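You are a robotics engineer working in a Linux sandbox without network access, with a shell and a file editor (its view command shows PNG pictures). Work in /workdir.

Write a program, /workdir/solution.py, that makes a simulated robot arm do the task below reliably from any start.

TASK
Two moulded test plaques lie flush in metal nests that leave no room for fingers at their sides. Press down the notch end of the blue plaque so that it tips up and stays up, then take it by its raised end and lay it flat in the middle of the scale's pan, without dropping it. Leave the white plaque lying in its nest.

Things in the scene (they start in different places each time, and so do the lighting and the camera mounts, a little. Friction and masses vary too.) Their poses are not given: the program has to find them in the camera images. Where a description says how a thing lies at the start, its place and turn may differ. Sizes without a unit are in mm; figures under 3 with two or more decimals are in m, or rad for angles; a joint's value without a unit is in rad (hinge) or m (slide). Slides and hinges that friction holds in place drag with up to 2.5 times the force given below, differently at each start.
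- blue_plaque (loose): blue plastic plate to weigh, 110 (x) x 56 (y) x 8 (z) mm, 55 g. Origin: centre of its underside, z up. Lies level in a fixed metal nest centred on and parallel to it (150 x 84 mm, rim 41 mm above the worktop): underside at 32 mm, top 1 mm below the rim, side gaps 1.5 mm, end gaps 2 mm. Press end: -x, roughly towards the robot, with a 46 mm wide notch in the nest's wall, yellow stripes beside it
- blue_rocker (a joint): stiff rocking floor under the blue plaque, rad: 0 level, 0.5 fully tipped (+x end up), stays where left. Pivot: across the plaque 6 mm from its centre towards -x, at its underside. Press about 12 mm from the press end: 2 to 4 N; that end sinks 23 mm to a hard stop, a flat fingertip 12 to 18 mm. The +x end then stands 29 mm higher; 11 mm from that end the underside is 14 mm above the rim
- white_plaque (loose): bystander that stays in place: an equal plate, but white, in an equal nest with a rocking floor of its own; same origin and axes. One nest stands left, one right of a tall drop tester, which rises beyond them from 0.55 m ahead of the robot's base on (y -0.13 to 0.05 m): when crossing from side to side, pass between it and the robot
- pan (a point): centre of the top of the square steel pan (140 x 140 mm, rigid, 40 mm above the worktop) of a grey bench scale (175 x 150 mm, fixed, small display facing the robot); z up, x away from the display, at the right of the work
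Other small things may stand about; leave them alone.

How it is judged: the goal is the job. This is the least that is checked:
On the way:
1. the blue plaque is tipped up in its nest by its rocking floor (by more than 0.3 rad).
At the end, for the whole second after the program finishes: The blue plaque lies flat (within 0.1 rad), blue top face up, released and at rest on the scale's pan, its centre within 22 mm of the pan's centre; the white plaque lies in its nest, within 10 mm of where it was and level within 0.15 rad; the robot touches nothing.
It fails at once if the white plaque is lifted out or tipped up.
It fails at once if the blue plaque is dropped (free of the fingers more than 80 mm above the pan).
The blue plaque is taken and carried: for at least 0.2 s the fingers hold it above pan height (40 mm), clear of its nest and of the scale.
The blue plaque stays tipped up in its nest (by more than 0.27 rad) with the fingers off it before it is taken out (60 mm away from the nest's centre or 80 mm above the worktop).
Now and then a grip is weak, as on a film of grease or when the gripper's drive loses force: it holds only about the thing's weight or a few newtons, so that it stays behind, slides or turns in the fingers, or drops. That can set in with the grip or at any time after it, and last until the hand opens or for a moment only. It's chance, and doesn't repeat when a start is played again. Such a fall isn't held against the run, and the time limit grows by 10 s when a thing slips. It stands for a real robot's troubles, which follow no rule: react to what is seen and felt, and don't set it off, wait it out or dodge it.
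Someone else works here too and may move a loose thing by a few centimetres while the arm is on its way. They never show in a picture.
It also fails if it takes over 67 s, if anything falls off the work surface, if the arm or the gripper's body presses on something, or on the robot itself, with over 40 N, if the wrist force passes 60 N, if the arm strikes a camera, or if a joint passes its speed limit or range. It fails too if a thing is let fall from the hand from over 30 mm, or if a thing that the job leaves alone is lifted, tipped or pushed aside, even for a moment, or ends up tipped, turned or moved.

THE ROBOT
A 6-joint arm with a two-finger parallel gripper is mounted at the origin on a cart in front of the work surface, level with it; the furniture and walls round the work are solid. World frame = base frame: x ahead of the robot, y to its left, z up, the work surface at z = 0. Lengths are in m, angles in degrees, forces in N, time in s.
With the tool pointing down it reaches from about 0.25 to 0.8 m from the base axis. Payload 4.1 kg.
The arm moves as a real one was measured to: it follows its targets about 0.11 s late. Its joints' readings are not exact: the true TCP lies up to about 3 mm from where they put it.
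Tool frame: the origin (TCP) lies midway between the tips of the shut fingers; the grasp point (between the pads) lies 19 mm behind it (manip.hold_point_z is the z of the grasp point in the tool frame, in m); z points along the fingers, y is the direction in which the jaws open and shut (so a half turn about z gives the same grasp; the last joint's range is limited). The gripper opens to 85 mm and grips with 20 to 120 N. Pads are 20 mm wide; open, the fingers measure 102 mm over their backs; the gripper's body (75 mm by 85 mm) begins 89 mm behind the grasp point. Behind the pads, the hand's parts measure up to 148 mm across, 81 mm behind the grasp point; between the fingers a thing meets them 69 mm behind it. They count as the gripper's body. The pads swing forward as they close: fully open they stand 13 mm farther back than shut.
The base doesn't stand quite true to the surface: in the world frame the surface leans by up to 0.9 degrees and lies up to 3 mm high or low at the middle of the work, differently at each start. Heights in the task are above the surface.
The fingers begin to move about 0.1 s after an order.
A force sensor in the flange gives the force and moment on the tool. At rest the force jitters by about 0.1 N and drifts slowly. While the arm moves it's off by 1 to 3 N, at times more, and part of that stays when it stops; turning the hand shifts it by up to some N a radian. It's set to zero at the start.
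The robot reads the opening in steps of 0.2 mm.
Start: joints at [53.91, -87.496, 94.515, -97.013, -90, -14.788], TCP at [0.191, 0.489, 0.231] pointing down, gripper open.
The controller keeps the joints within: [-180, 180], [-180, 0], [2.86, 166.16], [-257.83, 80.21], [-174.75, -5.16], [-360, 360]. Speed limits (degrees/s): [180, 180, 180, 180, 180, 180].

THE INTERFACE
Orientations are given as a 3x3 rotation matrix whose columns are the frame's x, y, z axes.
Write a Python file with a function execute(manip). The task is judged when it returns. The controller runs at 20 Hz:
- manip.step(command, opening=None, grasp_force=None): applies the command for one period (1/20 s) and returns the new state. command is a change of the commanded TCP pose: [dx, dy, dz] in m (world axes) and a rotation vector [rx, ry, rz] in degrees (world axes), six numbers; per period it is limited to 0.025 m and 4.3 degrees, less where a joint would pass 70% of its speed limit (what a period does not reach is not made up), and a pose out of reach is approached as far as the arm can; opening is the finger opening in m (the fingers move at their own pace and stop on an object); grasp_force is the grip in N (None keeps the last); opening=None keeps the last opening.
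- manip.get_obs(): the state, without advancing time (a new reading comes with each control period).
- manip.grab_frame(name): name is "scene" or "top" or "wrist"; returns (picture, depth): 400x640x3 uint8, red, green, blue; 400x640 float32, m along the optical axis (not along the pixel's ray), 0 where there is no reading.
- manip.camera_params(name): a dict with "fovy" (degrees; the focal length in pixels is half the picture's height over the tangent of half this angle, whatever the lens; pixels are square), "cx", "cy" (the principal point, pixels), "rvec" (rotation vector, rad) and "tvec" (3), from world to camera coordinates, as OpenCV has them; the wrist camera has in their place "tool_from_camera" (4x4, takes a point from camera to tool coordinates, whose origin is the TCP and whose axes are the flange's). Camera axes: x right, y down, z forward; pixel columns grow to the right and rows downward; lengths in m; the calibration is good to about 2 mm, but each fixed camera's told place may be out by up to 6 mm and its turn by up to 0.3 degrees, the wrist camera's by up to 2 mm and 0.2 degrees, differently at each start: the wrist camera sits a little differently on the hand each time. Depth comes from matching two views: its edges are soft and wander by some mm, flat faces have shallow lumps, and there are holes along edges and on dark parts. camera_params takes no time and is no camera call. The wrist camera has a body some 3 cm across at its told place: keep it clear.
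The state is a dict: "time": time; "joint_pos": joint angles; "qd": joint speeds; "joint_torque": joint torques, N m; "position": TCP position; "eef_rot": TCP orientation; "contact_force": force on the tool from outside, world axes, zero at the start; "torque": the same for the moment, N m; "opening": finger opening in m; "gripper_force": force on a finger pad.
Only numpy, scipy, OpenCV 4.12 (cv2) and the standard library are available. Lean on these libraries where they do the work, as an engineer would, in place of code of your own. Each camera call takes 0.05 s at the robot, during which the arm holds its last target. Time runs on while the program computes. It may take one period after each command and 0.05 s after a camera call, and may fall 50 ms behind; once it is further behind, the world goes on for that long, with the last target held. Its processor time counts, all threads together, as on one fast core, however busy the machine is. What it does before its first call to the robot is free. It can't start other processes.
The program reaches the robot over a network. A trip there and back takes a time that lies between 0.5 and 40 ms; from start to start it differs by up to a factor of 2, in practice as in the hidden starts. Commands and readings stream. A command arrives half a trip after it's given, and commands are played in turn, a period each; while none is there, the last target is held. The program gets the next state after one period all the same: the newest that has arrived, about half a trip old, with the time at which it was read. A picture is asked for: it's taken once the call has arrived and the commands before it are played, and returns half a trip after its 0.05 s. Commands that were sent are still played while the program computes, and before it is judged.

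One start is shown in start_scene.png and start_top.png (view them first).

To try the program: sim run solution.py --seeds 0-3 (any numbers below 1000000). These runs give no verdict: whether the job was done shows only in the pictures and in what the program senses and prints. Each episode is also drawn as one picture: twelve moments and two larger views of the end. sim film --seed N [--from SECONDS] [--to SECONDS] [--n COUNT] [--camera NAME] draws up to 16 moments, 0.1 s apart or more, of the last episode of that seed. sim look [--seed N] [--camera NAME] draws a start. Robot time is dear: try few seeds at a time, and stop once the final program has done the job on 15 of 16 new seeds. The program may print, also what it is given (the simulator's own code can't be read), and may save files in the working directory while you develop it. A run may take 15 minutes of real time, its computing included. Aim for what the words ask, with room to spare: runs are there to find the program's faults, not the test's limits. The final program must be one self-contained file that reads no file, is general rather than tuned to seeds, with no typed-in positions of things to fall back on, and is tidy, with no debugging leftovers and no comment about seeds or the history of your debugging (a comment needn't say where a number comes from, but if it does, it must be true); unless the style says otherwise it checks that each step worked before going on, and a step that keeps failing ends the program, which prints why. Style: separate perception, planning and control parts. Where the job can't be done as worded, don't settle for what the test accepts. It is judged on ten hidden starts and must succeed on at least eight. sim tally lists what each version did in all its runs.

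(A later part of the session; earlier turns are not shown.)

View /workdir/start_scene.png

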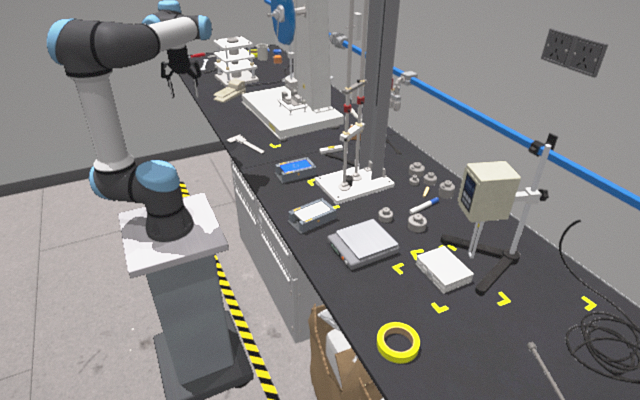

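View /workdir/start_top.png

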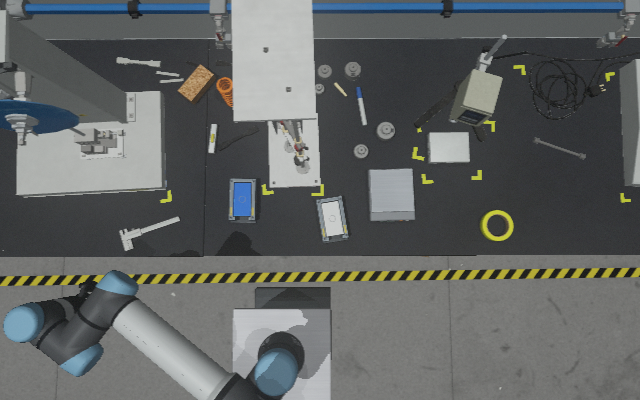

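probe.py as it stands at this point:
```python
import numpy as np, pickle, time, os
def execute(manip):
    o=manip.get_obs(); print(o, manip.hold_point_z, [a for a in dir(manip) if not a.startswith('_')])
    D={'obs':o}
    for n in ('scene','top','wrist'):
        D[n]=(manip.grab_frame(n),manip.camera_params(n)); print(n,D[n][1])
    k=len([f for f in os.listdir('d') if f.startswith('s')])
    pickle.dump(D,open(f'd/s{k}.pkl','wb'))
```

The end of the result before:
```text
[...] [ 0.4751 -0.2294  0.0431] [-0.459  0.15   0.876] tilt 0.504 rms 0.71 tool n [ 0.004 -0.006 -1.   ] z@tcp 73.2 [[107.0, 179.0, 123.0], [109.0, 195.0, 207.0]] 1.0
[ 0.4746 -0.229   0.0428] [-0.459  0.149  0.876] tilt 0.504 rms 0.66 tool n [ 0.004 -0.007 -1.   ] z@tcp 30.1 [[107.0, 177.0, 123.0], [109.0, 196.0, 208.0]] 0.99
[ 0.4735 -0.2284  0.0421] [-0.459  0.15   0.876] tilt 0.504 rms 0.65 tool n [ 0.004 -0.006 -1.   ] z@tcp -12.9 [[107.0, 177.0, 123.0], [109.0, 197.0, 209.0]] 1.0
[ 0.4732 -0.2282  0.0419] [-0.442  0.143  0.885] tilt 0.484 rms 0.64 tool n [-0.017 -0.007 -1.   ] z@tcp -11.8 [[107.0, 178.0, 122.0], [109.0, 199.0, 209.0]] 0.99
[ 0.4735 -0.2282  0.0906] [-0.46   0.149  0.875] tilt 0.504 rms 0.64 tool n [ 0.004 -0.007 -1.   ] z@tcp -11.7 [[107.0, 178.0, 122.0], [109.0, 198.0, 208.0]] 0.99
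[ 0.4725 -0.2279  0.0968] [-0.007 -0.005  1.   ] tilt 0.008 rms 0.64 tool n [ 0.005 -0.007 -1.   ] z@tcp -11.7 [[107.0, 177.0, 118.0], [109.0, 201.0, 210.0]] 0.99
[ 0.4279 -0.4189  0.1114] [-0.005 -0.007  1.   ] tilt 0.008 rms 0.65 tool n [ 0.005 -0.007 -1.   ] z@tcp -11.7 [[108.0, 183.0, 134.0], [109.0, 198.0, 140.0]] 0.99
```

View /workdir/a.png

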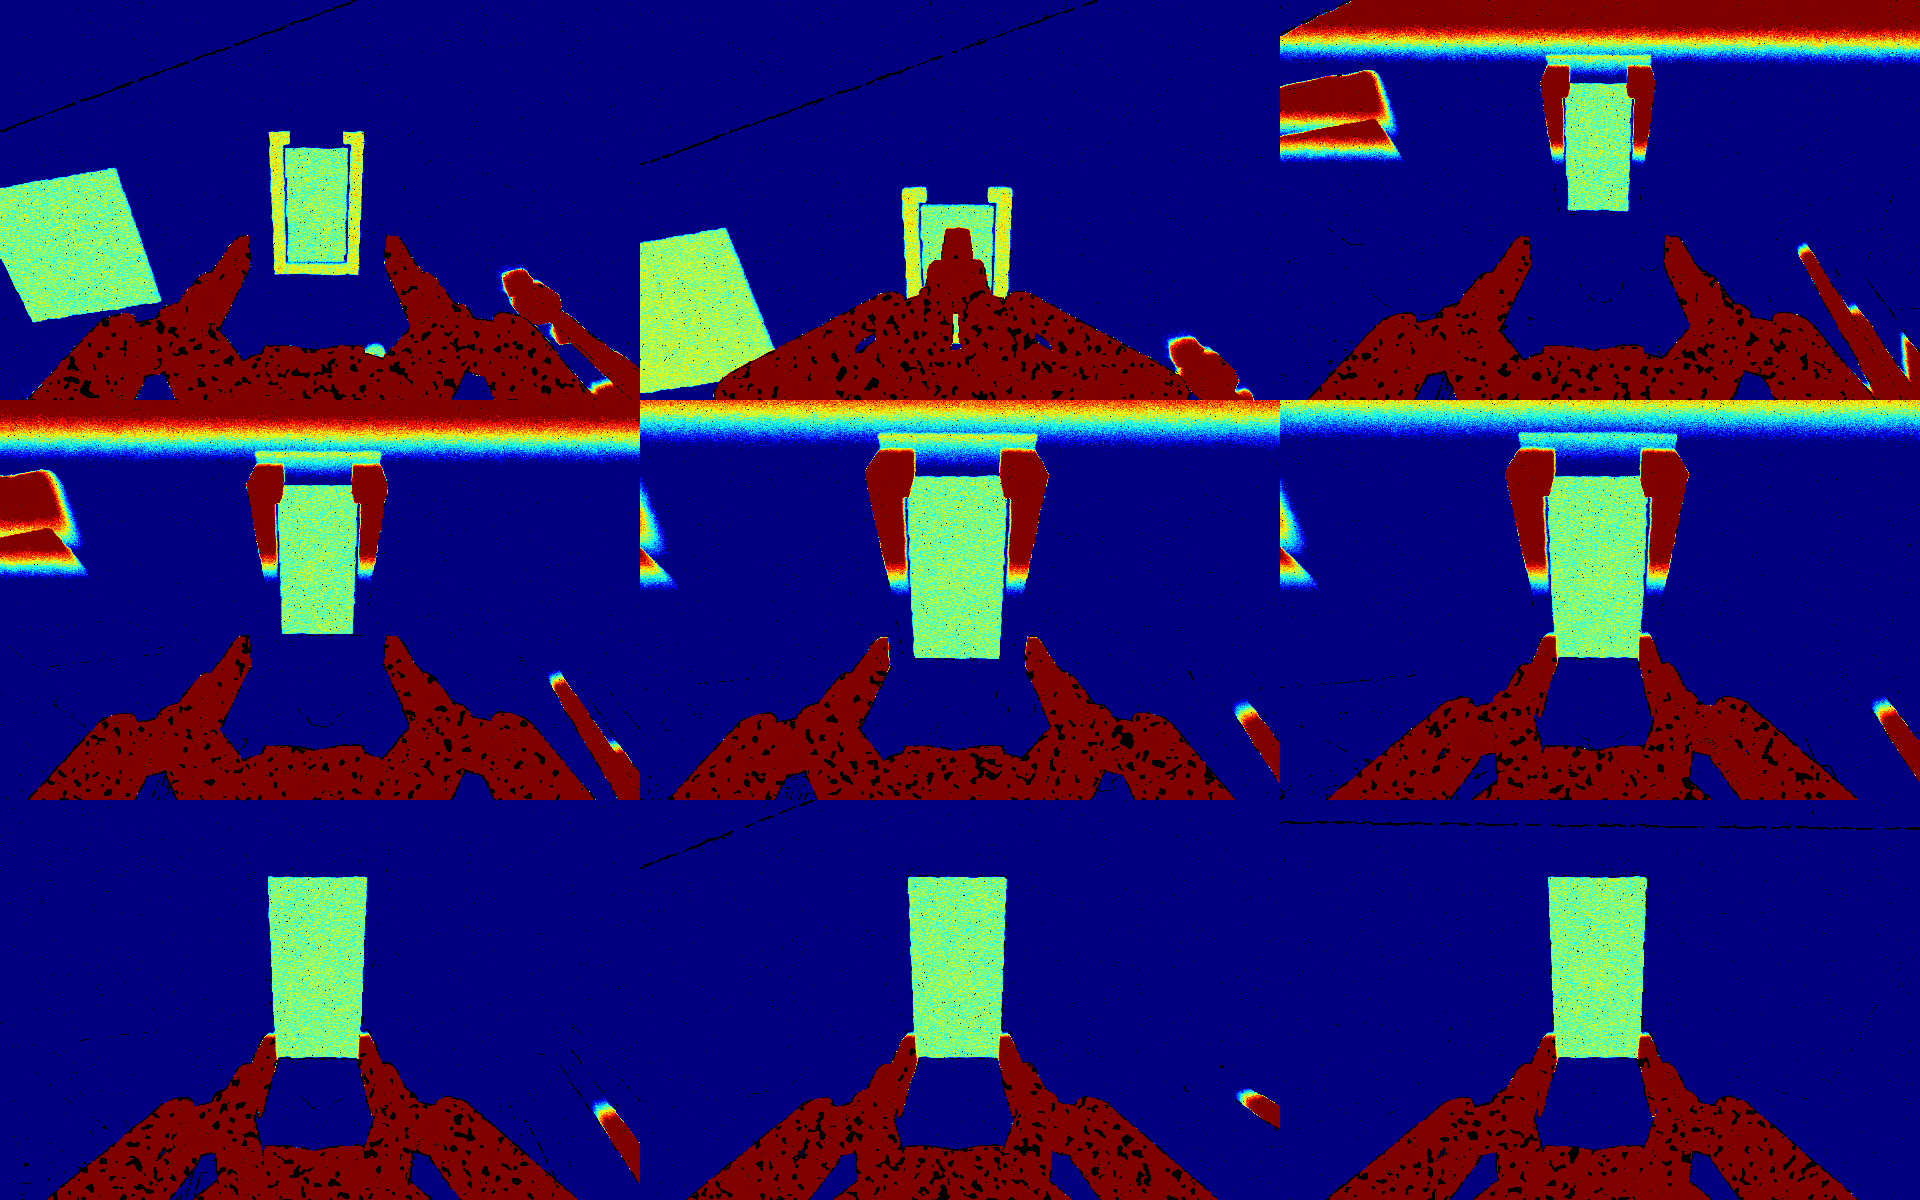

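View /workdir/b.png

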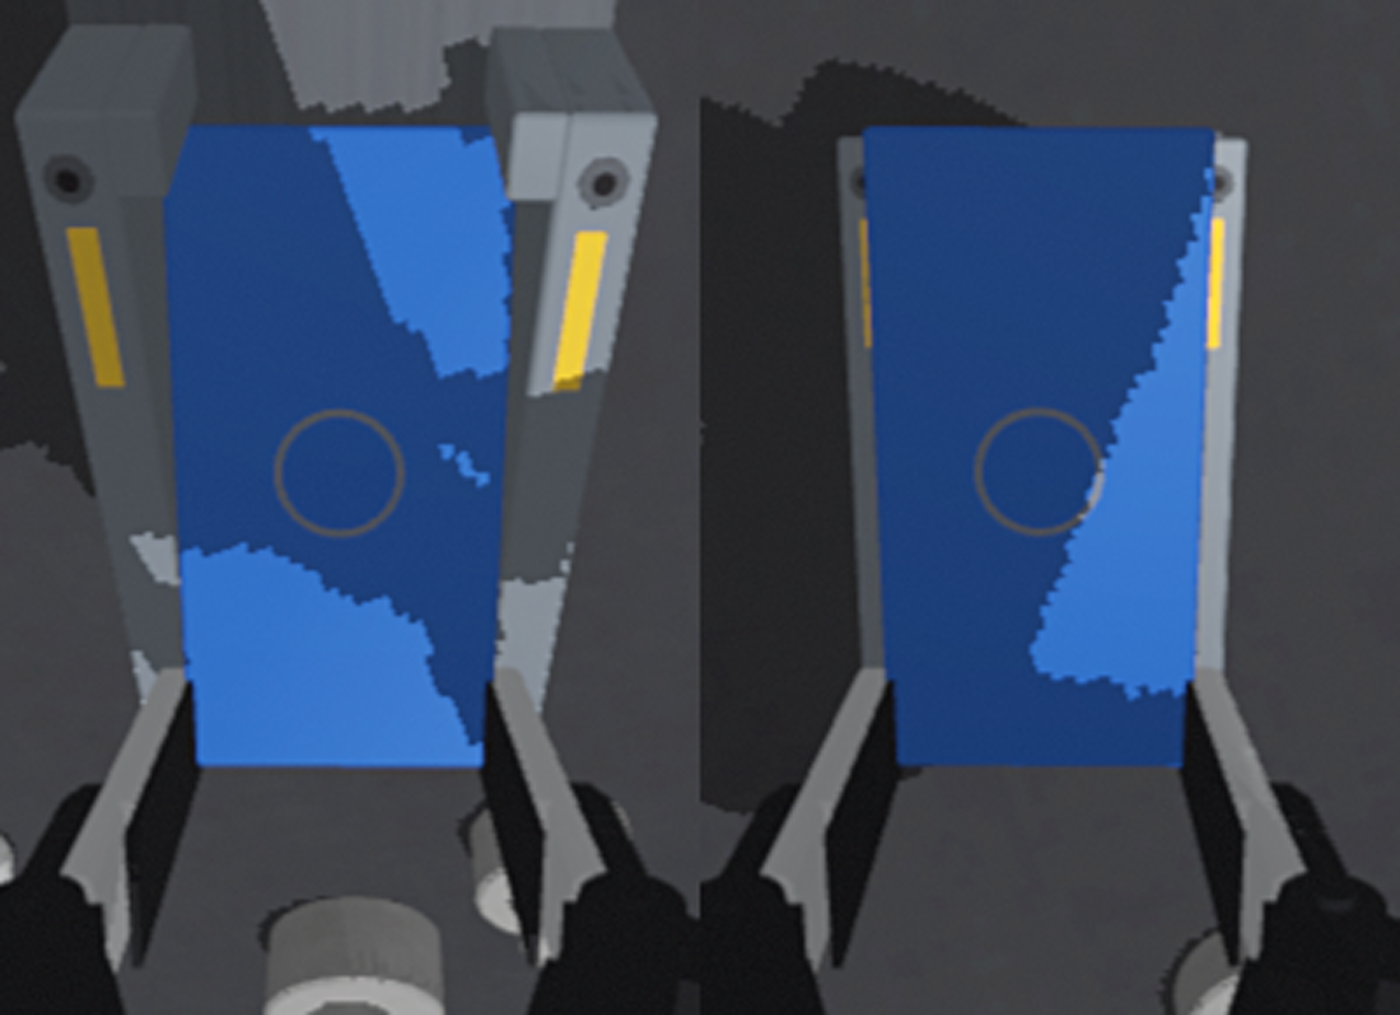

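```bash
cd /workdir; cat > solution.py <<'E'
"""Tip the blue plaque up in its nest, take it by its raised end and lay it on the scale.

Poses are 4x4 matrices in the world frame unless said otherwise. A plaque's pose has its
origin in the middle of its top face, x along its length and z out of that face. The hand
grips the plaque's two long sides, square to its face and with the wrist camera over its
free end, so that the plaque stays in view for as long as it is held.
"""
from dataclasses import dataclass

import cv2
import numpy as np
from scipy.spatial.transform import Rotation, Slerp

# The things (m)
LENGTH, WIDTH, THICKNESS = 0.110, 0.056, 0.008
RIM_HEIGHT = 0.041
ROCKER_HEIGHT = 0.061           # raised end of the tipped floor
PAN_SIZE, PAN_HEIGHT = 0.140, 0.040
TESTER_X, TESTER_Y = 0.55, (-0.13, 0.05)
WORK_X, WORK_Y = (0.28, 0.80), (-0.72, 0.60)    # the part of the bench that is searched

# The robot
PERIOD = 0.05
TIP_SETBACK = 0.0043            # fingertips behind the TCP when they hold the plaque
JAWS_DOWN = np.diag([-1.0, 1.0, -1.0, 1.0])     # the tool's axes in a plaque's frame
UP = np.array([0.0, 0.0, 1.0])
AHEAD = np.array([1.0, 0.0, 0.0])

# The job
PRESS_INSET = 0.012             # from the notch end
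GRIP_INSET = 0.016              # from the raised end
GRIP_DEPTH = 0.0068             # fingertips below the plaque's top face
GRIP_FORCE, LIGHT_FORCE = 45.0, 20.0
OPEN, CLEAR_OPENING = 0.085, 0.072
CARRY_HEIGHT = 0.075            # of the plaque's underside
TIPPED = 0.35                   # rad
CENTRED = 0.014                 # from the pan's centre
TIME_LIMIT, SLIP_ALLOWANCE, TIME_PER_TRY = 67.0, 10.0, 12.0
MAX_TRIES = 5


class GiveUp(Exception):
    """The job can't go on."""


class Retry(Exception):
    """A step did not work; the hand is empty and the job may go on from a new look."""


# ------------------------------------------------------------------------------ geometry

def pose(rotation=np.eye(3), position=(0.0, 0.0, 0.0)):
    result = np.eye(4)
    result[:3, :3], result[:3, 3] = rotation, position
    return result


def offset(x=0.0, y=0.0, z=0.0):
    return pose(position=(x, y, z))


def frame(origin, along, normal=UP):
    """The pose whose z is `normal` and whose x is as near to `along` as that allows."""
    y = np.cross(normal, along)
    y /= np.linalg.norm(y)
    return pose(np.column_stack([np.cross(y, normal), y, normal]), origin)


def transform(by, points):
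    return points @ by[:3, :3].T + by[:3, 3]


def turn_between(a, b):
    """The rotation vector (world axes) that takes pose a's orientation to b's."""
    return Rotation.from_matrix(b[:3, :3] @ a[:3, :3].T).as_rotvec()


def blend(a, b, share):
    turn = Rotation.from_rotvec(share * turn_between(a, b)).as_matrix()
    return pose(turn @ a[:3, :3], a[:3, 3] + share * (b[:3, 3] - a[:3, 3]))


def angle_between(u, v):
    return float(np.arccos(np.clip(u @ v, -1.0, 1.0)))


@dataclass
class Plane:
    point: np.ndarray
    normal: np.ndarray

    def height(self, points):
        return (points - self.point) @ self.normal

    def at(self, xy, height):
        """The point over `xy` that lies `height` above the plane."""
        point = np.array([xy[0], xy[1], 0.0])
        return point + UP * (height - self.height(point)) / self.normal[2]


# ---------------------------------------------------------------------------- perception

class View:
    """One colour and depth picture, with the pose from which it was taken."""

    def __init__(self, picture, depth, params, camera):
        self.hsv = cv2.cvtColor(picture, cv2.COLOR_RGB2HSV)
        self.depth, self.camera = depth, camera
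        self.focal = depth.shape[0] / 2 / np.tan(np.radians(params["fovy"]) / 2)
        self.centre = np.array([params["cx"], params["cy"]])

    def rays(self, rows, cols):
        x, y = (cols - self.centre[0]) / self.focal, (rows - self.centre[1]) / self.focal
        return np.stack([x, y, np.ones_like(x)], -1) @ self.camera[:3, :3].T

    def points(self, rows, cols):
        return self.camera[:3, 3] + self.rays(rows, cols) * self.depth[rows, cols, None]

    def points_on(self, plane, rows, cols):
        rays = self.rays(rows, cols)
        reach = -plane.height(self.camera[:3, 3]) / (rays @ plane.normal)
        return self.camera[:3, 3] + rays * reach[:, None]

    def cloud(self, stride=1):
        rows, cols = np.nonzero(self.depth[::stride, ::stride] > 0)
        return self.points(rows * stride, cols * stride)

    def heights(self, plane):
        """Each pixel's height above a plane; -1 where there is no reading."""
        heights = plane.height(self.points(*np.indices(self.depth.shape)))
        return np.where(self.depth > 0, heights, -1.0).astype(np.float32)

    def project(self, points):
        local = transform(np.linalg.inv(self.camera), points)
        return local[..., :2] / local[..., 2:] * self.focal + self.centre

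    def blue(self):
        return cv2.inRange(self.hsv, (100, 120, 45), (118, 255, 255))


def disc(size):
    return cv2.getStructuringElement(cv2.MORPH_ELLIPSE, (size, size))


def in_work_area(points):
    x, y = points[..., 0], points[..., 1]
    return (x > WORK_X[0]) & (x < WORK_X[1]) & (y > WORK_Y[0]) & (y < WORK_Y[1])


def fit_plane(points, facing, inliers=None):
    """A least-squares plane that sheds outliers; its normal is on the side of `facing`."""
    kept = points if inliers is None else points[inliers]
    for _ in range(4):
        centre = kept.mean(0)
        normal = np.linalg.eigh(np.cov(kept.T))[1][:, 0]
        spread = np.median(np.abs((kept - centre) @ normal))
        kept = points[np.abs((points - centre) @ normal) <= 3.5 * spread]
    return Plane(centre, normal * np.sign(normal @ (facing - centre)))


def fit_rectangle(points, plane, along):
    """The smallest rectangle round coplanar points: its pose and its sides along x and y.
    Its x axis is the longer side, in the sense of `along`."""
    axes = frame(plane.point, np.eye(3)[np.argmin(np.abs(plane.normal))], plane.normal)
    flat = transform(np.linalg.inv(axes), points)[:, :2] * 1000
    (x, y), sides, degrees = cv2.minAreaRect(flat.astype(np.float32))
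    heading = np.radians(degrees + (90 if sides[0] < sides[1] else 0))
    axis = axes[:3, :2] @ [np.cos(heading), np.sin(heading)]
    centre = transform(axes, np.array([x, y, 0.0]) / 1000)
    found = frame(centre, axis if axis @ along >= 0 else -axis, plane.normal)
    return found, max(sides) / 1000, min(sides) / 1000


def find_worktop(view):
    points = view.cloud(4)
    points = points[in_work_area(points) & (np.abs(points[:, 2]) < 0.025)]
    if len(points) < 300:
        raise GiveUp("the worktop is not in view")
    near = np.abs(points[:, 2] - np.median(points[:, 2])) < 0.006
    return fit_plane(points, view.camera[:3, 3], near)


@dataclass
class Sighting:
    pose: np.ndarray
    whole: bool                 # all of its outline was seen, so that the pose can be trusted


def find_plaque(view, along=AHEAD):
    """The blue plaque, from the plane and the outline of a blue patch; None if not in view."""
    mask = cv2.morphologyEx(view.blue(), cv2.MORPH_CLOSE, disc(5))
    count, labels, stats, _ = cv2.connectedComponentsWithStats(mask)
    best, best_misfit = None, np.inf
    for label in 1 + np.nonzero(stats[1:count, cv2.CC_STAT_AREA] > 120)[0]:
        patch = (labels == label).astype(np.uint8)
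        rows, cols = np.nonzero((cv2.erode(patch, disc(5)) > 0) & (view.depth > 0))
        if len(rows) < 50:
            continue
        points = view.points(rows, cols)
        plane = fit_plane(points[::1 + len(points) // 2000], view.camera[:3, 3])
        if not in_work_area(plane.point) or not -0.03 < plane.point[2] < 0.22:
            continue
        on_face = np.abs(plane.height(points)) < 0.002 + 0.006 * view.depth[rows, cols]
        face = np.zeros_like(patch)
        face[rows[on_face], cols[on_face]] = 1
        face = cv2.dilate(face, disc(9)) & patch
        outlines = cv2.findContours(face, cv2.RETR_EXTERNAL, cv2.CHAIN_APPROX_NONE)[0]
        if not outlines:
            continue
        cols, rows = np.vstack(outlines)[:, 0].T
        found, length, width = fit_rectangle(view.points_on(plane, rows, cols), plane, along)
        misfit = max(abs(length - LENGTH), abs(width - WIDTH))
        if width > 0.025 and length < 1.4 * LENGTH and misfit < best_misfit:
            best, best_misfit = Sighting(found, misfit < 0.008), misfit
    return best


def spot_pan(view, worktop):
    """The pan's rough centre in a view from afar: the middle of the widest patch at its height."""
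    heights = cv2.medianBlur(view.heights(worktop), 5)
    level = ((heights > PAN_HEIGHT - 0.006) & (heights < PAN_HEIGHT + 0.010)).astype(np.uint8)
    level = cv2.morphologyEx(level, cv2.MORPH_CLOSE, disc(3))
    rows, cols = np.nonzero(level & (view.depth > 0))
    points = view.points(rows, cols)
    radii = cv2.distanceTransform(level, cv2.DIST_L2, 5)[rows, cols]
    radii *= view.depth[rows, cols] / view.focal * in_work_area(points)
    if not len(radii) or radii.max() < 0.36 * PAN_SIZE:
        raise GiveUp("the scale's pan is not in view")
    near = np.linalg.norm(points - points[np.argmax(radii)], axis=1) < PAN_SIZE / 2
    centre = points[near & (radii > 0.8 * radii.max())].mean(0)
    return centre[:2]


def find_pan(view, worktop, rough):
    """The pan's pose from close by, or None. The hand and the plaque may hide its middle."""
    heights = cv2.medianBlur(view.heights(worktop), 5)
    level = ((np.abs(heights - PAN_HEIGHT) < 0.0045) & (view.blue() == 0)).astype(np.uint8)
    level = cv2.morphologyEx(level, cv2.MORPH_OPEN, disc(7))
    count, labels = cv2.connectedComponents(level)
    rows, cols = np.nonzero(level & (view.depth > 0))
    points, labels = view.points(rows, cols), labels[rows, cols]
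    near = np.linalg.norm(points[:, :2] - rough[:2], axis=1) < 0.6 * PAN_SIZE
    on_pan = (np.bincount(labels, near, count) > 0.5 * np.bincount(labels, None, count))[labels]
    if on_pan.sum() < 2000:
        return None
    plane = fit_plane(points[on_pan][::5], view.camera[:3, 3])
    outline = view.points_on(plane, rows[on_pan], cols[on_pan])
    found, long_side, short_side = fit_rectangle(outline, plane, AHEAD)
    if max(abs(long_side - PAN_SIZE), abs(short_side - PAN_SIZE)) > 0.012:
        return None
    axis = max((found[:3, 0], found[:3, 1], -found[:3, 1]), key=lambda a: a @ AHEAD)
    return frame(found[:3, 3], axis, plane.normal)


def find_jaw_centre(view, tool):
    """How far sideways (tool y) the wrist camera sees the shut fingertips from where they are."""
    x, y, z = transform(np.linalg.inv(tool), view.cloud()).T
    tips = (np.abs(x) < 0.016) & (np.abs(y) < 0.018) & (z > -0.022) & (z < -0.003)
    if tips.sum() < 100:
        return 0.0
    return float(np.clip(np.percentile(y[tips], [5, 95]).mean(), -0.003, 0.003))


class BenchMap:
    """What stands on the bench, on a grid, as seen from above."""

    CELL = 0.005

    def __init__(self, view, worktop):
        x, y = np.meshgrid(np.arange(*WORK_X, self.CELL), np.arange(*WORK_Y, self.CELL),
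                           indexing="ij")
        self.cells = np.stack([x, y, np.zeros_like(x)], -1)
        self.cells[..., 2] -= worktop.height(self.cells)
        pixels = view.project(self.cells).astype(np.float32)
        heights = cv2.medianBlur(view.heights(worktop), 5)
        self.heights = cv2.remap(heights, pixels, None, cv2.INTER_NEAREST, borderValue=-1.0)
        brightness = cv2.remap(view.hsv[..., 2].copy(), pixels, None, cv2.INTER_NEAREST)
        flat = np.abs(self.heights) < 0.008
        self.bare = flat & (brightness < 1.8 * np.median(brightness[flat]))
        points = view.cloud()
        self.tall = points[in_work_area(points) & (points[:, 2] > 0.08) & (points[:, 0] > 0.4)]

    def heights_along(self, start, end, half_width):
        """The heights of the cells within `half_width` of a line."""
        mask = np.zeros(self.heights.shape, np.uint8)
        ends = [tuple(int(round(v)) for v in ((p[:2] - self.cells[0, 0, :2]) / self.CELL)[::-1])
                for p in (start, end)]
        cv2.line(mask, *ends, 1, int(2 * half_width / self.CELL))
        return self.heights[mask > 0]

    def bare_spots(self, along, size):
        """The centres at which a rectangle of `size`, lying `along`, is on bare worktop."""
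        reach = int(np.hypot(*size) / 2 / self.CELL)
        steps = np.moveaxis(np.mgrid[-reach:reach + 1, -reach:reach + 1], 0, -1) * self.CELL
        local = steps @ frame(np.zeros(3), along)[:2, :2]
        shape = np.all(np.abs(local) <= np.array(size) / 2, axis=-1).astype(np.uint8)
        return self.cells[cv2.erode(self.bare.astype(np.uint8), shape, borderValue=0) > 0]


# ------------------------------------------------------------------------------ planning

CORRIDOR_X = TESTER_X - 0.06                            # TCP limit in front of the tester
CORRIDOR_Y = (TESTER_Y[0] - 0.06, TESTER_Y[1] + 0.08)


def off_tester(tool):
    """The same pose, drawn back if it is too near the drop tester."""
    result = tool.copy()
    if CORRIDOR_Y[0] < tool[1, 3] < CORRIDOR_Y[1]:
        result[0, 3] = min(tool[0, 3], CORRIDOR_X)
    return result


def plan_route(start, goal):
    """Waypoints from `start` to `goal` that pass between the drop tester and the robot."""
    y0, y1 = start[1, 3], goal[1, 3]
    shares = sorted((y - y0) / (y1 - y0) for y in CORRIDOR_Y if min(y0, y1) < y < max(y0, y1))
    route = [blend(start, goal, share) for share in shares]
    for waypoint in route:
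        waypoint[0, 3] = min(waypoint[0, 3], CORRIDOR_X)
    return route + [goal]


def plan_viewpoint(target, height=0.09):
    """A tool pose, pointing down, from which the wrist camera sees round `target`."""
    return off_tester(frame(target[:3, 3] + height * UP, target[:3, 0]) @ JAWS_DOWN)


def plan_press(nest):
    """The tool pose at which the shut fingertips meet the level plaque's notch end."""
    return nest @ offset(x=PRESS_INSET - LENGTH / 2) @ JAWS_DOWN


def grip_at(plaque, x, depth=GRIP_DEPTH):
    return plaque @ offset(x=x, z=-depth - TIP_SETBACK) @ JAWS_DOWN


def plan_end_grip(plaque):
    return grip_at(plaque, LENGTH / 2 - GRIP_INSET), CLEAR_OPENING


def hand_hits(tool, opening, points):
    """Whether the hand, coming down its axis to `tool` and shutting, would meet `points`."""
    x, y, z = transform(np.linalg.inv(tool), points).T
    x_off, y_off, back = np.abs(x), np.abs(y), -z - TIP_SETBACK
    pads = (back > 0.002) & (x_off < 0.013) & (y_off < opening / 2 + 0.010)
    fingers = (back > 0.022) & (x_off < 0.018) & (y_off < opening / 2 + 0.025)
    body = (back > 0.055) & (x_off < 0.045) & (y_off < 0.080)
    camera = (back > 0.150) & (np.abs(x - 0.078) < 0.035) & (y_off < 0.035)
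    return np.count_nonzero((pads | fingers | body | camera) & (back < 0.3)) > 12


def plan_free_grip(plaque, points):
    """A grip on a plaque that lies anywhere: as near its middle as there is room for the hand."""
    local = transform(np.linalg.inv(plaque), points)
    own = np.all(np.abs(local) < (LENGTH / 2 + 0.004, WIDTH / 2 + 0.004, 0.012), axis=1)
    points = points[~own & (np.linalg.norm(local, axis=1) < 0.35) & (local[:, 2] > -THICKNESS)]
    for depth, opening in ((GRIP_DEPTH - 0.0005, CLEAR_OPENING), (0.0045, 0.065)):
        for x in sorted(np.linspace(-0.048, 0.048, 17), key=lambda x: abs(x - 0.002)):
            tool = grip_at(plaque, x, depth)
            if not hand_hits(tool, opening, points):
                return tool, opening
    return None


def plan_lift(plaque, tool, worktop, from_nest):
    """Waypoints that raise and level the held plaque. Out of the nest it is also drawn a
    little away from the notch, so that its low end clears the wall there."""
    centre = plaque[:3, 3] + (0.008 * plaque[:3, 0] if from_nest else 0.0)
    level = frame(worktop.at(centre, CARRY_HEIGHT + THICKNESS), plaque[:3, 0], worktop.normal)
    raised = offset(z=0.008) @ plaque
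    grip = np.linalg.inv(plaque) @ tool
    return [blend(raised, level, share) @ grip for share in np.linspace(0, 1, 5)]


def plan_carry(start, goal, worktop, bench):
    """The route for the held plaque, raised if something taller than the nests is under it."""
    route = plan_route(start, goal)
    centres = [(tool @ offset(x=0.035))[:3, 3] for tool in [start] + route]
    tallest = max(bench.heights_along(a, b, 0.06).max() for a, b in zip(centres, centres[1:]))
    rise = offset(z=np.clip(tallest + 0.02 - CARRY_HEIGHT, 0.0, 0.035))
    return [rise @ tool for tool in [start] + route] + [goal]


@dataclass
class SetDown:
    """How to lay down a plaque that has turned in the fingers."""
    approach: list
    arc: list


def plan_set_down(tool, held, worktop, bench, pan):
    """Lay a plaque that hangs from the fingers on the pan or on bare worktop, whichever is
    handier: rest its free end there, then swing the hand down about that end.
    `held` is the plaque's last known pose in the tool frame."""
    along = frame(np.zeros(3), -tool[:3, 0])[:3, 0]
    beyond_centre = transform(np.linalg.inv(held), np.array([0.0, 0.0, -0.008]))[0]
    outward = along * (1.0 if beyond_centre >= 0 else -1.0)     # from the free end to the grip
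    radius = LENGTH / 2 + abs(beyond_centre)
    hand = tool[:3, 3]

    def option(centre, level):
        rise = np.clip((worktop.height(hand) - level) / radius, 0.0, 1.0)
        free_end = hand - outward * radius * np.sqrt(1 - rise ** 2)
        way = bench.heights_along(free_end, centre - outward * LENGTH / 2, 0.010)
        slides = np.mean(np.abs(way - level) < 0.012) > 0.95
        distance = np.linalg.norm((centre + outward * abs(beyond_centre) - hand)[:2])
        return distance + (0.0 if slides else 0.3) - (0.12 if level else 0.0), centre, level, slides

    spots = bench.bare_spots(along, (LENGTH + 0.05, WIDTH + 0.08))
    spots = spots[spots[:, 0] < CORRIDOR_X - 0.02]
    spots = spots[np.argsort(np.linalg.norm((spots + outward * abs(beyond_centre) - hand)[:, :2],
                                            axis=1))[:200:20]]
    options = [option(pan, PAN_HEIGHT)] + [option(spot, 0.0) for spot in spots]
    _, centre, level, slides = min(options, key=lambda o: o[0])

    height = worktop.height(hand) if slides else max(ROCKER_HEIGHT + 0.005 + radius,
                                                     worktop.height(hand))
    steepest = np.arcsin(np.clip((height - level) / radius, 0.1, 1.0))
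    end = worktop.at(centre - outward * LENGTH / 2, level)
    arc = []
    for share in np.linspace(1, 0, 10):
        slope, drag = steepest * share, 0.012 * share
        grip = end + outward * (radius * np.cos(slope) - drag) + UP * radius * np.sin(slope)
        arc.append(frame(grip + 0.003 * (1 - share) * UP, along) @ JAWS_DOWN)
    here = pose(tool[:3, :3], worktop.at(hand, height))
    there = pose(arc[0][:3, :3], worktop.at(arc[0][:3, 3], height))
    return SetDown([here] + plan_route(here, there), arc)


def lies_in(nest, plaque, slack):
    local = np.linalg.inv(nest) @ plaque
    return abs(local[0, 3]) < slack and abs(local[1, 3]) < 0.006 and abs(local[1, 0]) < 0.1


def tip_angle(nest, plaque):
    return float(np.arcsin(plaque[:3, 0] @ nest[:3, 2]))


def lies_on(pan, plaque):
    local = np.linalg.inv(pan) @ plaque
    return (np.hypot(*local[:2, 3]) < CENTRED and abs(local[2, 3] - THICKNESS) < 0.004
            and angle_between(local[:3, 2], UP) < 0.05)


# ------------------------------------------------------------------------------- control

class Robot:
    """Smooth, force-guarded motion, the gripper and the cameras."""

    def __init__(self, manip):
        self.manip = manip
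        self.state = manip.get_obs()
        self.target = self.tool
        self.camera_fix = np.zeros(3)       # correction of the wrist camera's place, tool axes

    @property
    def tool(self):
        return pose(self.state["eef_rot"], self.state["position"])

    @property
    def force(self):
        return np.array(self.state["contact_force"])

    def view(self, name):
        picture, depth = self.manip.grab_frame(name)
        params = self.manip.camera_params(name)
        self.state = self.manip.get_obs()
        if name == "wrist":
            camera = self.tool @ offset(*self.camera_fix) @ params["tool_from_camera"]
        else:
            camera = np.linalg.inv(pose(cv2.Rodrigues(params["rvec"])[0], params["tvec"]))
        return View(picture, depth, params, camera)

    def step(self, target, **gripper):
        command = np.r_[target[:3, 3] - self.target[:3, 3],
                        np.degrees(turn_between(self.target, target))]
        self.state = self.manip.step(command, **gripper)
        self.target = target

    def settle(self):
        for _ in range(10):
            self.step(self.target)
            if np.abs(self.state["qd"]).max() < 0.5:
                return

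    def rest_force(self):
        readings = []
        for _ in range(3):
            self.step(self.target)
            readings.append(self.force)
        return np.mean(readings, axis=0)

    def jaws(self, opening, force=None, wait=True):
        self.step(self.target, opening=opening, grasp_force=force)
        recent = [self.state["opening"]]
        while wait and len(recent) < 30 and (len(recent) < 6 or np.ptp(recent[-3:]) > 0.0003):
            self.step(self.target)
            recent.append(self.state["opening"])

    def sample(self, waypoints, speed, turn_rate):
        """A pose for each period along the waypoints, with a gentle start and stop."""
        poses = np.array([self.target] + list(waypoints))
        times = np.cumsum([0.0] + [max(np.linalg.norm(b[:3, 3] - a[:3, 3]) / speed,
                                       np.linalg.norm(turn_between(a, b)) / turn_rate, 1e-4)
                                   for a, b in zip(poses, poses[1:])])
        pace = np.convolve(np.ones(int(times[-1] / PERIOD) + 1), np.hanning(8)[1:-1])
        ticks = np.minimum(np.cumsum(pace) / pace.sum() * times[-1], times[-1])
        turns = Slerp(times, Rotation.from_matrix(poses[:, :3, :3]))(ticks).as_matrix()
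        places = np.column_stack([np.interp(ticks, times, poses[:, i, 3]) for i in range(3)])
        return [pose(turn, place) for turn, place in zip(turns, places)]

    def follow(self, waypoints, speed=0.25, turn_rate=1.0, max_force=20.0, alarm=None):
        """Move through the waypoints. Returns False if a contact or the alarm stopped it."""
        bias, trail = self.force, [self.target]
        for target in self.sample(waypoints, speed, turn_rate):
            self.step(target)
            trail.append(target)
            if np.linalg.norm(self.force - bias) > max_force:
                for earlier in trail[-2:-6:-1]:
                    self.step(earlier)
                self.settle()
                return False
            bias += 0.05 * (self.force - bias)      # the sensor's offset wanders as the hand turns
            if alarm and alarm():
                self.settle()
                return False
        self.settle()
        return True

    def go(self, waypoints, **options):
        """Move through free space."""
        if not self.follow(waypoints, **options):
            raise Retry("the hand ran into something")
        if np.linalg.norm(self.tool[:3, 3] - self.target[:3, 3]) > 0.004:
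            self.target = self.tool
            raise Retry("the arm did not reach its target")

    def lower_until(self, force, distance, speed=0.010):
        """Go down until something pushes back. Returns whether it did."""
        bias = self.rest_force()
        for _ in range(int(distance / (speed * PERIOD))):
            self.step(offset(z=-speed * PERIOD) @ self.target)
            if (self.force - bias)[2] > force:
                self.step(self.tool)
                return True
        return False

    def press(self, gap):
        """Push the rocker, `gap` below the fingertips, down to its stop.
        Returns the TCP's height at the first touch, or None if none was felt."""
        bias, start = self.rest_force(), self.tool[2, 3]
        touch, drag = None, []
        while start - self.target[2, 3] < gap + 0.021:
            before = self.tool[2, 3]
            sunk = 0.0 if touch is None else touch - before
            self.step(offset(z=-PERIOD * (0.012 if sunk < 0.009 else 0.007)) @ self.target)
            push = (self.force - bias)[2]
            if push < 1.5 and sunk < 0.002:
                touch, drag = None, []
            elif touch is None:
                touch = before
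            if touch is not None and sunk < 0.008:
                drag.append(push)
            if push > 25.0 or (sunk > 0.008 and push > np.median(drag) + 5.0):
                break
        self.step(self.tool)
        return touch


class GripWatch:
    """Tells when the held plaque has slid, turned or gone, by feel and by sight."""

    def __init__(self, robot, held):
        self.robot, self.first, self.held = robot, held, held
        self.opening = robot.state["opening"]
        self.periods = 0

    def look(self):
        """Updates `held`, the plaque's pose in the tool frame; returns whether it is in view."""
        view = self.robot.view("wrist")
        seen = find_plaque(view, self.robot.tool[:3, :3] @ self.held[:3, 0])
        if seen is None or not seen.whole:
            return False
        self.held = np.linalg.inv(self.robot.tool) @ seen.pose
        return True

    def slipped(self):
        if not self.look():
            return True
        moved = self.held @ np.linalg.inv(self.first)
        return (np.linalg.norm(turn_between(self.first, self.held)) > 0.15
                or np.linalg.norm(transform(moved, -0.008 * UP) + 0.008 * UP) > 0.004)

    def __call__(self):
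        self.periods += 1
        felt = abs(self.robot.state["opening"] - self.opening) > 0.002
        return (felt or self.periods % 4 == 0) and self.slipped()

    def still_in_hand(self):
        if self.robot.state["opening"] < WIDTH - 0.012:
            return False
        if not self.look():
            return True
        pads = transform(np.linalg.inv(self.held), np.array([0.0, 0.0, -0.012]))
        return abs(pads[0]) < LENGTH / 2 + 0.015 and abs(pads[2] + THICKNESS / 2) < 0.018


# ------------------------------------------------------------------------------- the job

class Job:
    def __init__(self, manip):
        self.robot = Robot(manip)
        view = self.robot.view("top")
        self.worktop = find_worktop(view)
        self.bench = BenchMap(view, self.worktop)
        self.rough_pan = spot_pan(view, self.worktop)
        seen = find_plaque(view)
        if seen is None:
            raise GiveUp("the blue plaque is not in view")
        self.plaque = seen.pose             # where it was last known to be
        self.nest = self.pan = self.last_view = None
        self.calibrated = False
        self.deadline = TIME_LIMIT

    def say(self, text):
        print(f"{self.robot.state['time']:5.1f} s: {text}")

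    def run(self):
        failures = 0
        while True:
            try:
                self.locate()
                if self.is_done():
                    return
                if failures >= MAX_TRIES:
                    raise GiveUp("the steps above keep failing")
                if self.robot.state["time"] > self.deadline - TIME_PER_TRY:
                    raise GiveUp("there is no time left for another try")
                if self.lies_level_in_nest():
                    self.tip_up()
                watch = self.take()
                self.carry(watch)
                self.lay_on_pan(watch)
            except Retry as trouble:
                self.say(trouble)
                if failures > MAX_TRIES:
                    raise GiveUp("the steps above keep failing") from trouble
            failures += 1

    def look(self, along):
        """Updates the plaque's pose from the wrist camera; returns whether all of it was seen."""
        self.last_view = self.robot.view("wrist")
        seen = find_plaque(self.last_view, along)
        if seen is not None:
            self.plaque = seen.pose if seen.whole else frame(seen.pose[:3, 3], along)
        return seen is not None and seen.whole

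    def travel(self, goal):
        """Take the empty hand to `goal`, rising first if it is low."""
        here = self.robot.target
        start = offset(z=max(0.0, 0.10 - here[2, 3])) @ here
        self.robot.go([start] + plan_route(start, goal), speed=0.28)

    def locate(self):
        """Bring the open hand over the plaque and measure its pose."""
        for attempt in range(4):
            along = self.plaque[:3, 0] if abs(self.plaque[0, 0]) > 0.1 and not attempt else AHEAD
            height = 0.13 + 0.04 * attempt - self.worktop.height(self.plaque[:3, 3])
            self.travel(plan_viewpoint(frame(self.plaque[:3, 3], along * np.sign(along[0])), height))
            self.robot.jaws(OPEN, wait=self.robot.state["opening"] < OPEN - 0.003)
            if self.look(AHEAD):
                break
            if attempt:
                self.look_from_afar()
        else:
            raise GiveUp("the blue plaque can't be found")
        if self.nest is None:
            self.nest, self.worktop = self.plaque, find_worktop(self.last_view)

    def look_from_afar(self):
        for name in ("top", "scene"):
            seen = find_plaque(self.robot.view(name))
            if seen is not None:
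                self.plaque = frame(seen.pose[:3, 3], AHEAD)
                return

    def is_done(self):
        if np.linalg.norm(self.plaque[:2, 3] - self.rough_pan) > PAN_SIZE / 2:
            return False
        self.measure_pan(self.last_view)
        if not lies_on(self.pan, self.plaque):
            self.say("the plaque is not yet flat in the middle of the pan")
            return False
        miss = np.linalg.norm((self.plaque - self.pan)[:2, 3])
        self.say(f"done: the plaque lies flat on the pan, {1000 * miss:.0f} mm from its centre")
        return True

    def measure_pan(self, view):
        found = find_pan(view, self.worktop, self.rough_pan)
        if found is not None:
            self.pan = found
        elif self.pan is None:
            self.say("no close view of the pan: going by the top camera")
            self.pan = self.expected_pan()

    def expected_pan(self):
        if self.pan is not None:
            return self.pan
        return frame(self.worktop.at(self.rough_pan, PAN_HEIGHT), AHEAD, self.worktop.normal)

    def lies_level_in_nest(self):
        sunk = (np.linalg.inv(self.nest) @ self.plaque)[2, 3] < 0.005
        return (sunk and lies_in(self.nest, self.plaque, 0.006)
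                and tip_angle(self.nest, self.plaque) < TIPPED)

    def tip_up(self):
        """Press the notch end down. The first press also calibrates the wrist camera's place:
        sideways by the sight of the fingertips, along the tool by their touch."""
        robot, gap = self.robot, 0.006
        robot.jaws(0.0, GRIP_FORCE, wait=False)
        robot.go([offset(z=0.025) @ plan_press(self.nest)], speed=0.15)
        robot.jaws(0.0)
        if not self.calibrated:
            self.correct_camera(y=-find_jaw_centre(robot.view("wrist"), robot.tool))
        contact = plan_press(self.nest)
        robot.go([offset(z=gap) @ contact], speed=0.08)
        touch = robot.press(gap)
        if not self.calibrated and touch is not None and abs(touch - contact[2, 3]) < 0.004:
            self.correct_camera(z=contact[2, 3] - touch)
        self.calibrated = True
        robot.follow([offset(z=0.02) @ contact], speed=0.08, max_force=40.0)
        robot.jaws(OPEN, wait=False)
        slope = pose(Rotation.from_euler("y", -0.5).as_matrix())
        robot.go([offset(z=0.05) @ contact,
                  grip_at(self.nest @ slope, LENGTH / 2 - GRIP_INSET, -0.045)], speed=0.15)
        if not self.look(self.nest[:3, 0]):
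            raise Retry("the plaque is not in view after the press")
        angle = tip_angle(self.nest, self.plaque)
        if angle < TIPPED:
            raise Retry(f"the press tipped the plaque by only {angle:.2f} rad")
        self.say(f"the plaque stands tipped up by {angle:.2f} rad")

    def correct_camera(self, y=0.0, z=0.0):
        fix = np.array([0.0, y, z])
        self.robot.camera_fix += fix
        shift = self.robot.tool[:3, :3] @ fix
        self.nest = offset(*shift) @ self.nest
        self.worktop = Plane(self.worktop.point + shift, self.worktop.normal)

    def stands_in_nest(self):
        return lies_in(self.nest, self.plaque, 0.025) and tip_angle(self.nest, self.plaque) > TIPPED

    def choose_grip(self):
        if self.stands_in_nest():
            return plan_end_grip(self.plaque)
        if angle_between(self.plaque[:3, 2], UP) > 0.9:
            raise GiveUp("the plaque stands on edge, where the hand can't take it")
        points = self.last_view.cloud()
        ahead_of_hand = transform(np.linalg.inv(self.robot.tool), points)[:, 2] > 0.0
        grip = plan_free_grip(self.plaque, np.vstack([points[ahead_of_hand], self.bench.tall]))
        if grip is None:
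            raise GiveUp("there is no room for the fingers beside the plaque")
        return grip

    def take(self):
        """Grip the plaque and lift it to carrying height. Returns the watch on that grip."""
        robot = self.robot
        for _ in range(3):
            tool, opening = self.choose_grip()
            standoff = tool @ offset(z=-0.05)
            if (np.linalg.norm(standoff[:3, 3] - robot.target[:3, 3]) < 0.012
                    and np.linalg.norm(turn_between(standoff, robot.target)) < 0.1):
                break
            robot.go([standoff], speed=0.15)
            if not self.look(self.plaque[:3, 0]):
                break
        from_nest = self.stands_in_nest()
        robot.jaws(opening, wait=False)
        robot.go([tool @ offset(z=-0.02)], speed=0.10)
        if not robot.follow([tool], speed=0.04, max_force=7.0):
            self.release()
            raise Retry("the fingers met something on their way down")
        robot.jaws(0.0, GRIP_FORCE)
        watch = GripWatch(robot, np.linalg.inv(tool) @ self.plaque)
        if abs(robot.state["opening"] - WIDTH) > 0.009 or not watch.look():
            self.release()
            raise Retry("the fingers did not close on the plaque's sides")
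        watch.first = watch.held
        lift = plan_lift(robot.tool @ watch.held, robot.tool, self.worktop, from_nest)
        if robot.follow(lift, speed=0.06, turn_rate=0.6, max_force=30.0, alarm=watch):
            if not watch.slipped():
                self.say("the plaque is in the hand")
                return watch
        self.deadline = TIME_LIMIT + SLIP_ALLOWANCE
        if watch.still_in_hand():
            robot.follow([tool], speed=0.05, turn_rate=0.6, max_force=10.0)
        self.release()
        raise Retry("the plaque slipped as it was lifted")

    def carry(self, watch):
        """Bring the plaque over the pan, and measure the pan and the grip from there."""
        robot = self.robot
        over_pan = self.expected_pan() @ offset(z=CARRY_HEIGHT - PAN_HEIGHT + THICKNESS)
        route = plan_carry(robot.target, over_pan @ np.linalg.inv(watch.held), self.worktop,
                           self.bench)
        if not robot.follow(route, speed=0.18, turn_rate=0.7, max_force=12.0, alarm=watch):
            self.recover(watch)
        self.measure_pan(robot.view("wrist"))
        if watch.slipped():
            self.recover(watch)

    def lay_on_pan(self, watch):
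        robot = self.robot
        final = self.pan @ offset(z=THICKNESS) @ np.linalg.inv(watch.held)
        self.plaque = self.pan @ offset(z=THICKNESS)
        robot.follow([offset(z=0.02) @ final, offset(z=0.005) @ final], speed=0.06, max_force=12.0)
        if not robot.lower_until(5.0, robot.target[2, 3] - final[2, 3] + 0.008):
            raise GiveUp("the pan was not felt where it was seen; the plaque is still held")
        self.release()

    def recover(self, watch):
        """After a slip on the way: lay the plaque down if it is still held, for a new grip."""
        robot = self.robot
        self.deadline = TIME_LIMIT + SLIP_ALLOWANCE
        held = watch.still_in_hand()
        if held:
            self.say("the plaque moved in the fingers: laying it down")
            plan = plan_set_down(robot.target, watch.held, self.worktop, self.bench,
                                 self.expected_pan()[:3, 3])

            def lost():
                return robot.state["opening"] < WIDTH - 0.012

            robot.follow(plan.approach, speed=0.10, alarm=lost)
            robot.jaws(0.0, LIGHT_FORCE, wait=False)
            if not lost() and robot.follow(plan.arc, speed=0.07, alarm=lost):
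                robot.lower_until(6.0, 0.014)
        below = robot.target @ offset(x=watch.first[0, 3])
        self.plaque = frame(self.worktop.at(below[:3, 3], PAN_HEIGHT / 2), -below[:3, 0])
        self.release()
        raise Retry("the plaque was laid down for a new grip" if held else
                    "the plaque fell from the fingers")

    def release(self):
        """Open the hand and draw it back."""
        robot = self.robot
        robot.jaws(CLEAR_OPENING)
        robot.follow([robot.target @ offset(z=-0.03)], speed=0.10, max_force=30.0)
        robot.jaws(OPEN, wait=False)


def execute(manip):
    try:
        Job(manip).run()
    except GiveUp as reason:
        print(f"stopped: {reason}")
E
cat > off.py <<'E'
import pickle,time,numpy as np,cv2,solution as S
np.set_printoptions(precision=4,suppress=True)
def mk(im,d,p,o):
    if 'rvec' in p: c=np.linalg.inv(S.pose(cv2.Rodrigues(p['rvec'])[0],p['tvec']))
    else: c=S.pose(o['eef_rot'],o['position'])@p['tool_from_camera']
    return S.View(im,d,p,c)
if __name__=='__main__':
  B=[]
  for k in range(4):
    D=pickle.load(open(f'd/s{k}.pkl','rb'));(im,d),p=D['top'];t=time.time();v=mk(im,d,p,None)
    w=S.find_worktop(v);b=S.BenchMap(v,w);s=S.find_plaque(v);print(w,S.spot_pan(v,w),s.pose[:3,3],s.whole,len(b.bare_spots(S.AHEAD,(.16,.136))),time.time()-t)
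    B.append(np.hstack([b.bare*255,np.clip(b.heights/.1*255,0,255)])[::-1,::-1])
  cv2.imwrite('a.png',cv2.resize(np.vstack(B).astype(np.uint8),None,fx=2.5,fy=2.5))
  L=pickle.load(open('d/p2.pkl','rb'));w=None
  for n,im,d,p,o in L[1:]:
    t=time.time();v=mk(im,d,p,o);s=S.find_plaque(v);t=time.time()-t
    T=S.pose(o['eef_rot'],o['position'])
    if w is None:w=S.find_worktop(v);print(w)
    if s:print(n,s.whole,s.pose[:3,3],s.pose[:3,0],(np.linalg.inv(T)@s.pose)[:3,3],'%.3f'%t)
    if o['opening']<.01:print('jaw',S.find_jaw_centre(v,T))
    t=time.time();P=S.find_pan(v,w,np.array([.44,-.45]));print('   pan',None if P is None else (P[:3,3],P[:3,0]),'%.3f'%(time.time()-t))
E
python3 off.py
```

View /workdir/a.png

```text
Plane(point=array([ 0.5356, -0.0719,  0.0058]), normal=array([-0.0048, -0.0125,  0.9999])) [ 0.5119 -0.4391] [ 0.5165 -0.2396  0.0417] True 287 0.17530560493469238
Plane(point=array([ 0.5316, -0.0808, -0.0016]), normal=array([-0.0151, -0.0009,  0.9999])) [ 0.5776 -0.4262] [0.4782 0.243  0.0372] True 507 0.13929414749145508
Plane(point=array([ 0.5319, -0.0736, -0.0018]), normal=array([ 0.0134, -0.0033,  0.9999])) [ 0.4903 -0.4709] [0.4604 0.3016 0.0402] True 838 0.11325526237487793
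Plane(point=array([ 0.5401, -0.0706,  0.0036]), normal=array([ 0.0005, -0.0089,  1.    ])) [ 0.4509 -0.4696] [ 0.4858 -0.2313  0.042 ] True 248 0.15843939781188965
Plane(point=array([ 0.4636, -0.1803,  0.004 ]), normal=array([-0.0045, -0.002 ,  1.    ]))
wrist True [ 0.4865 -0.2332  0.044 ] [ 0.9462 -0.3234  0.0046] [-0.0003 -0.0013  0.0773] 0.008
   pan (array([ 0.452 , -0.4709,  0.0434]), array([ 0.9889, -0.1488,  0.0032])) 0.046
wrist False [ 0.467  -0.2269  0.0442] [ 0.9464 -0.3231  0.0023] [-0.0193 -0.      0.0298] 0.009
jaw 0.0011720430902721194
   pan (array([ 0.4522, -0.4685,  0.0436]), array([ 0.9886, -0.1505,  0.0033])) 0.037
wrist True [ 0.4775 -0.2303  0.0445] [ 0.8274 -0.2869  0.4827] [0.0522 0.0002 0.0734] 0.008
   pan (array([ 0.4512, -0.4696,  0.0432]), array([ 0.9888, -0.1489,  0.0038])) 0.037
wrist True [ 0.4776 -0.23    0.0445] [ 0.828  -0.2843  0.4832] [0.046  0.0004 0.0303] 0.008
   pan (array([ 0.4511, -0.4686,  0.0431]), array([ 0.9882, -0.1531,  0.0031])) 0.039
wrist True [ 0.4774 -0.2298  0.0444] [ 0.8272 -0.288   0.4826] [ 0.0462  0.0007 -0.0127] 0.008
   pan None 0.042
wrist True [ 0.4778 -0.2297  0.0445] [ 0.837  -0.2889  0.4648] [ 0.0462  0.0009 -0.0126] 0.009
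   pan None 0.035
wrist True [ 0.4781 -0.2298  0.0933] [ 0.8277 -0.286   0.4829] [ 0.0462  0.0008 -0.0115] 0.007
   pan (array([ 0.4514, -0.4692,  0.0429]), array([ 0.9886, -0.1506,  0.0034])) 0.038
wrist True [ 0.4779 -0.2298  0.0968] [ 0.9467 -0.3219  0.0055] [ 0.0463  0.0008 -0.0115] 0.008
   pan (array([ 0.4533, -0.4636,  0.0433]), array([ 0.9887, -0.1501,  0.0036])) 0.040
wrist True [ 0.4336 -0.4189  0.1114] [ 1.    -0.002  0.005] [ 0.0464  0.0011 -0.0115] 0.008
   pan None 0.040
   pan None 0.029
scene True [ 0.4251 -0.4276  0.1175] [ 0.9991 -0.0405  0.009 ] [ 0.0549 -0.0076 -0.0176] 0.012
   pan None 0.027
```

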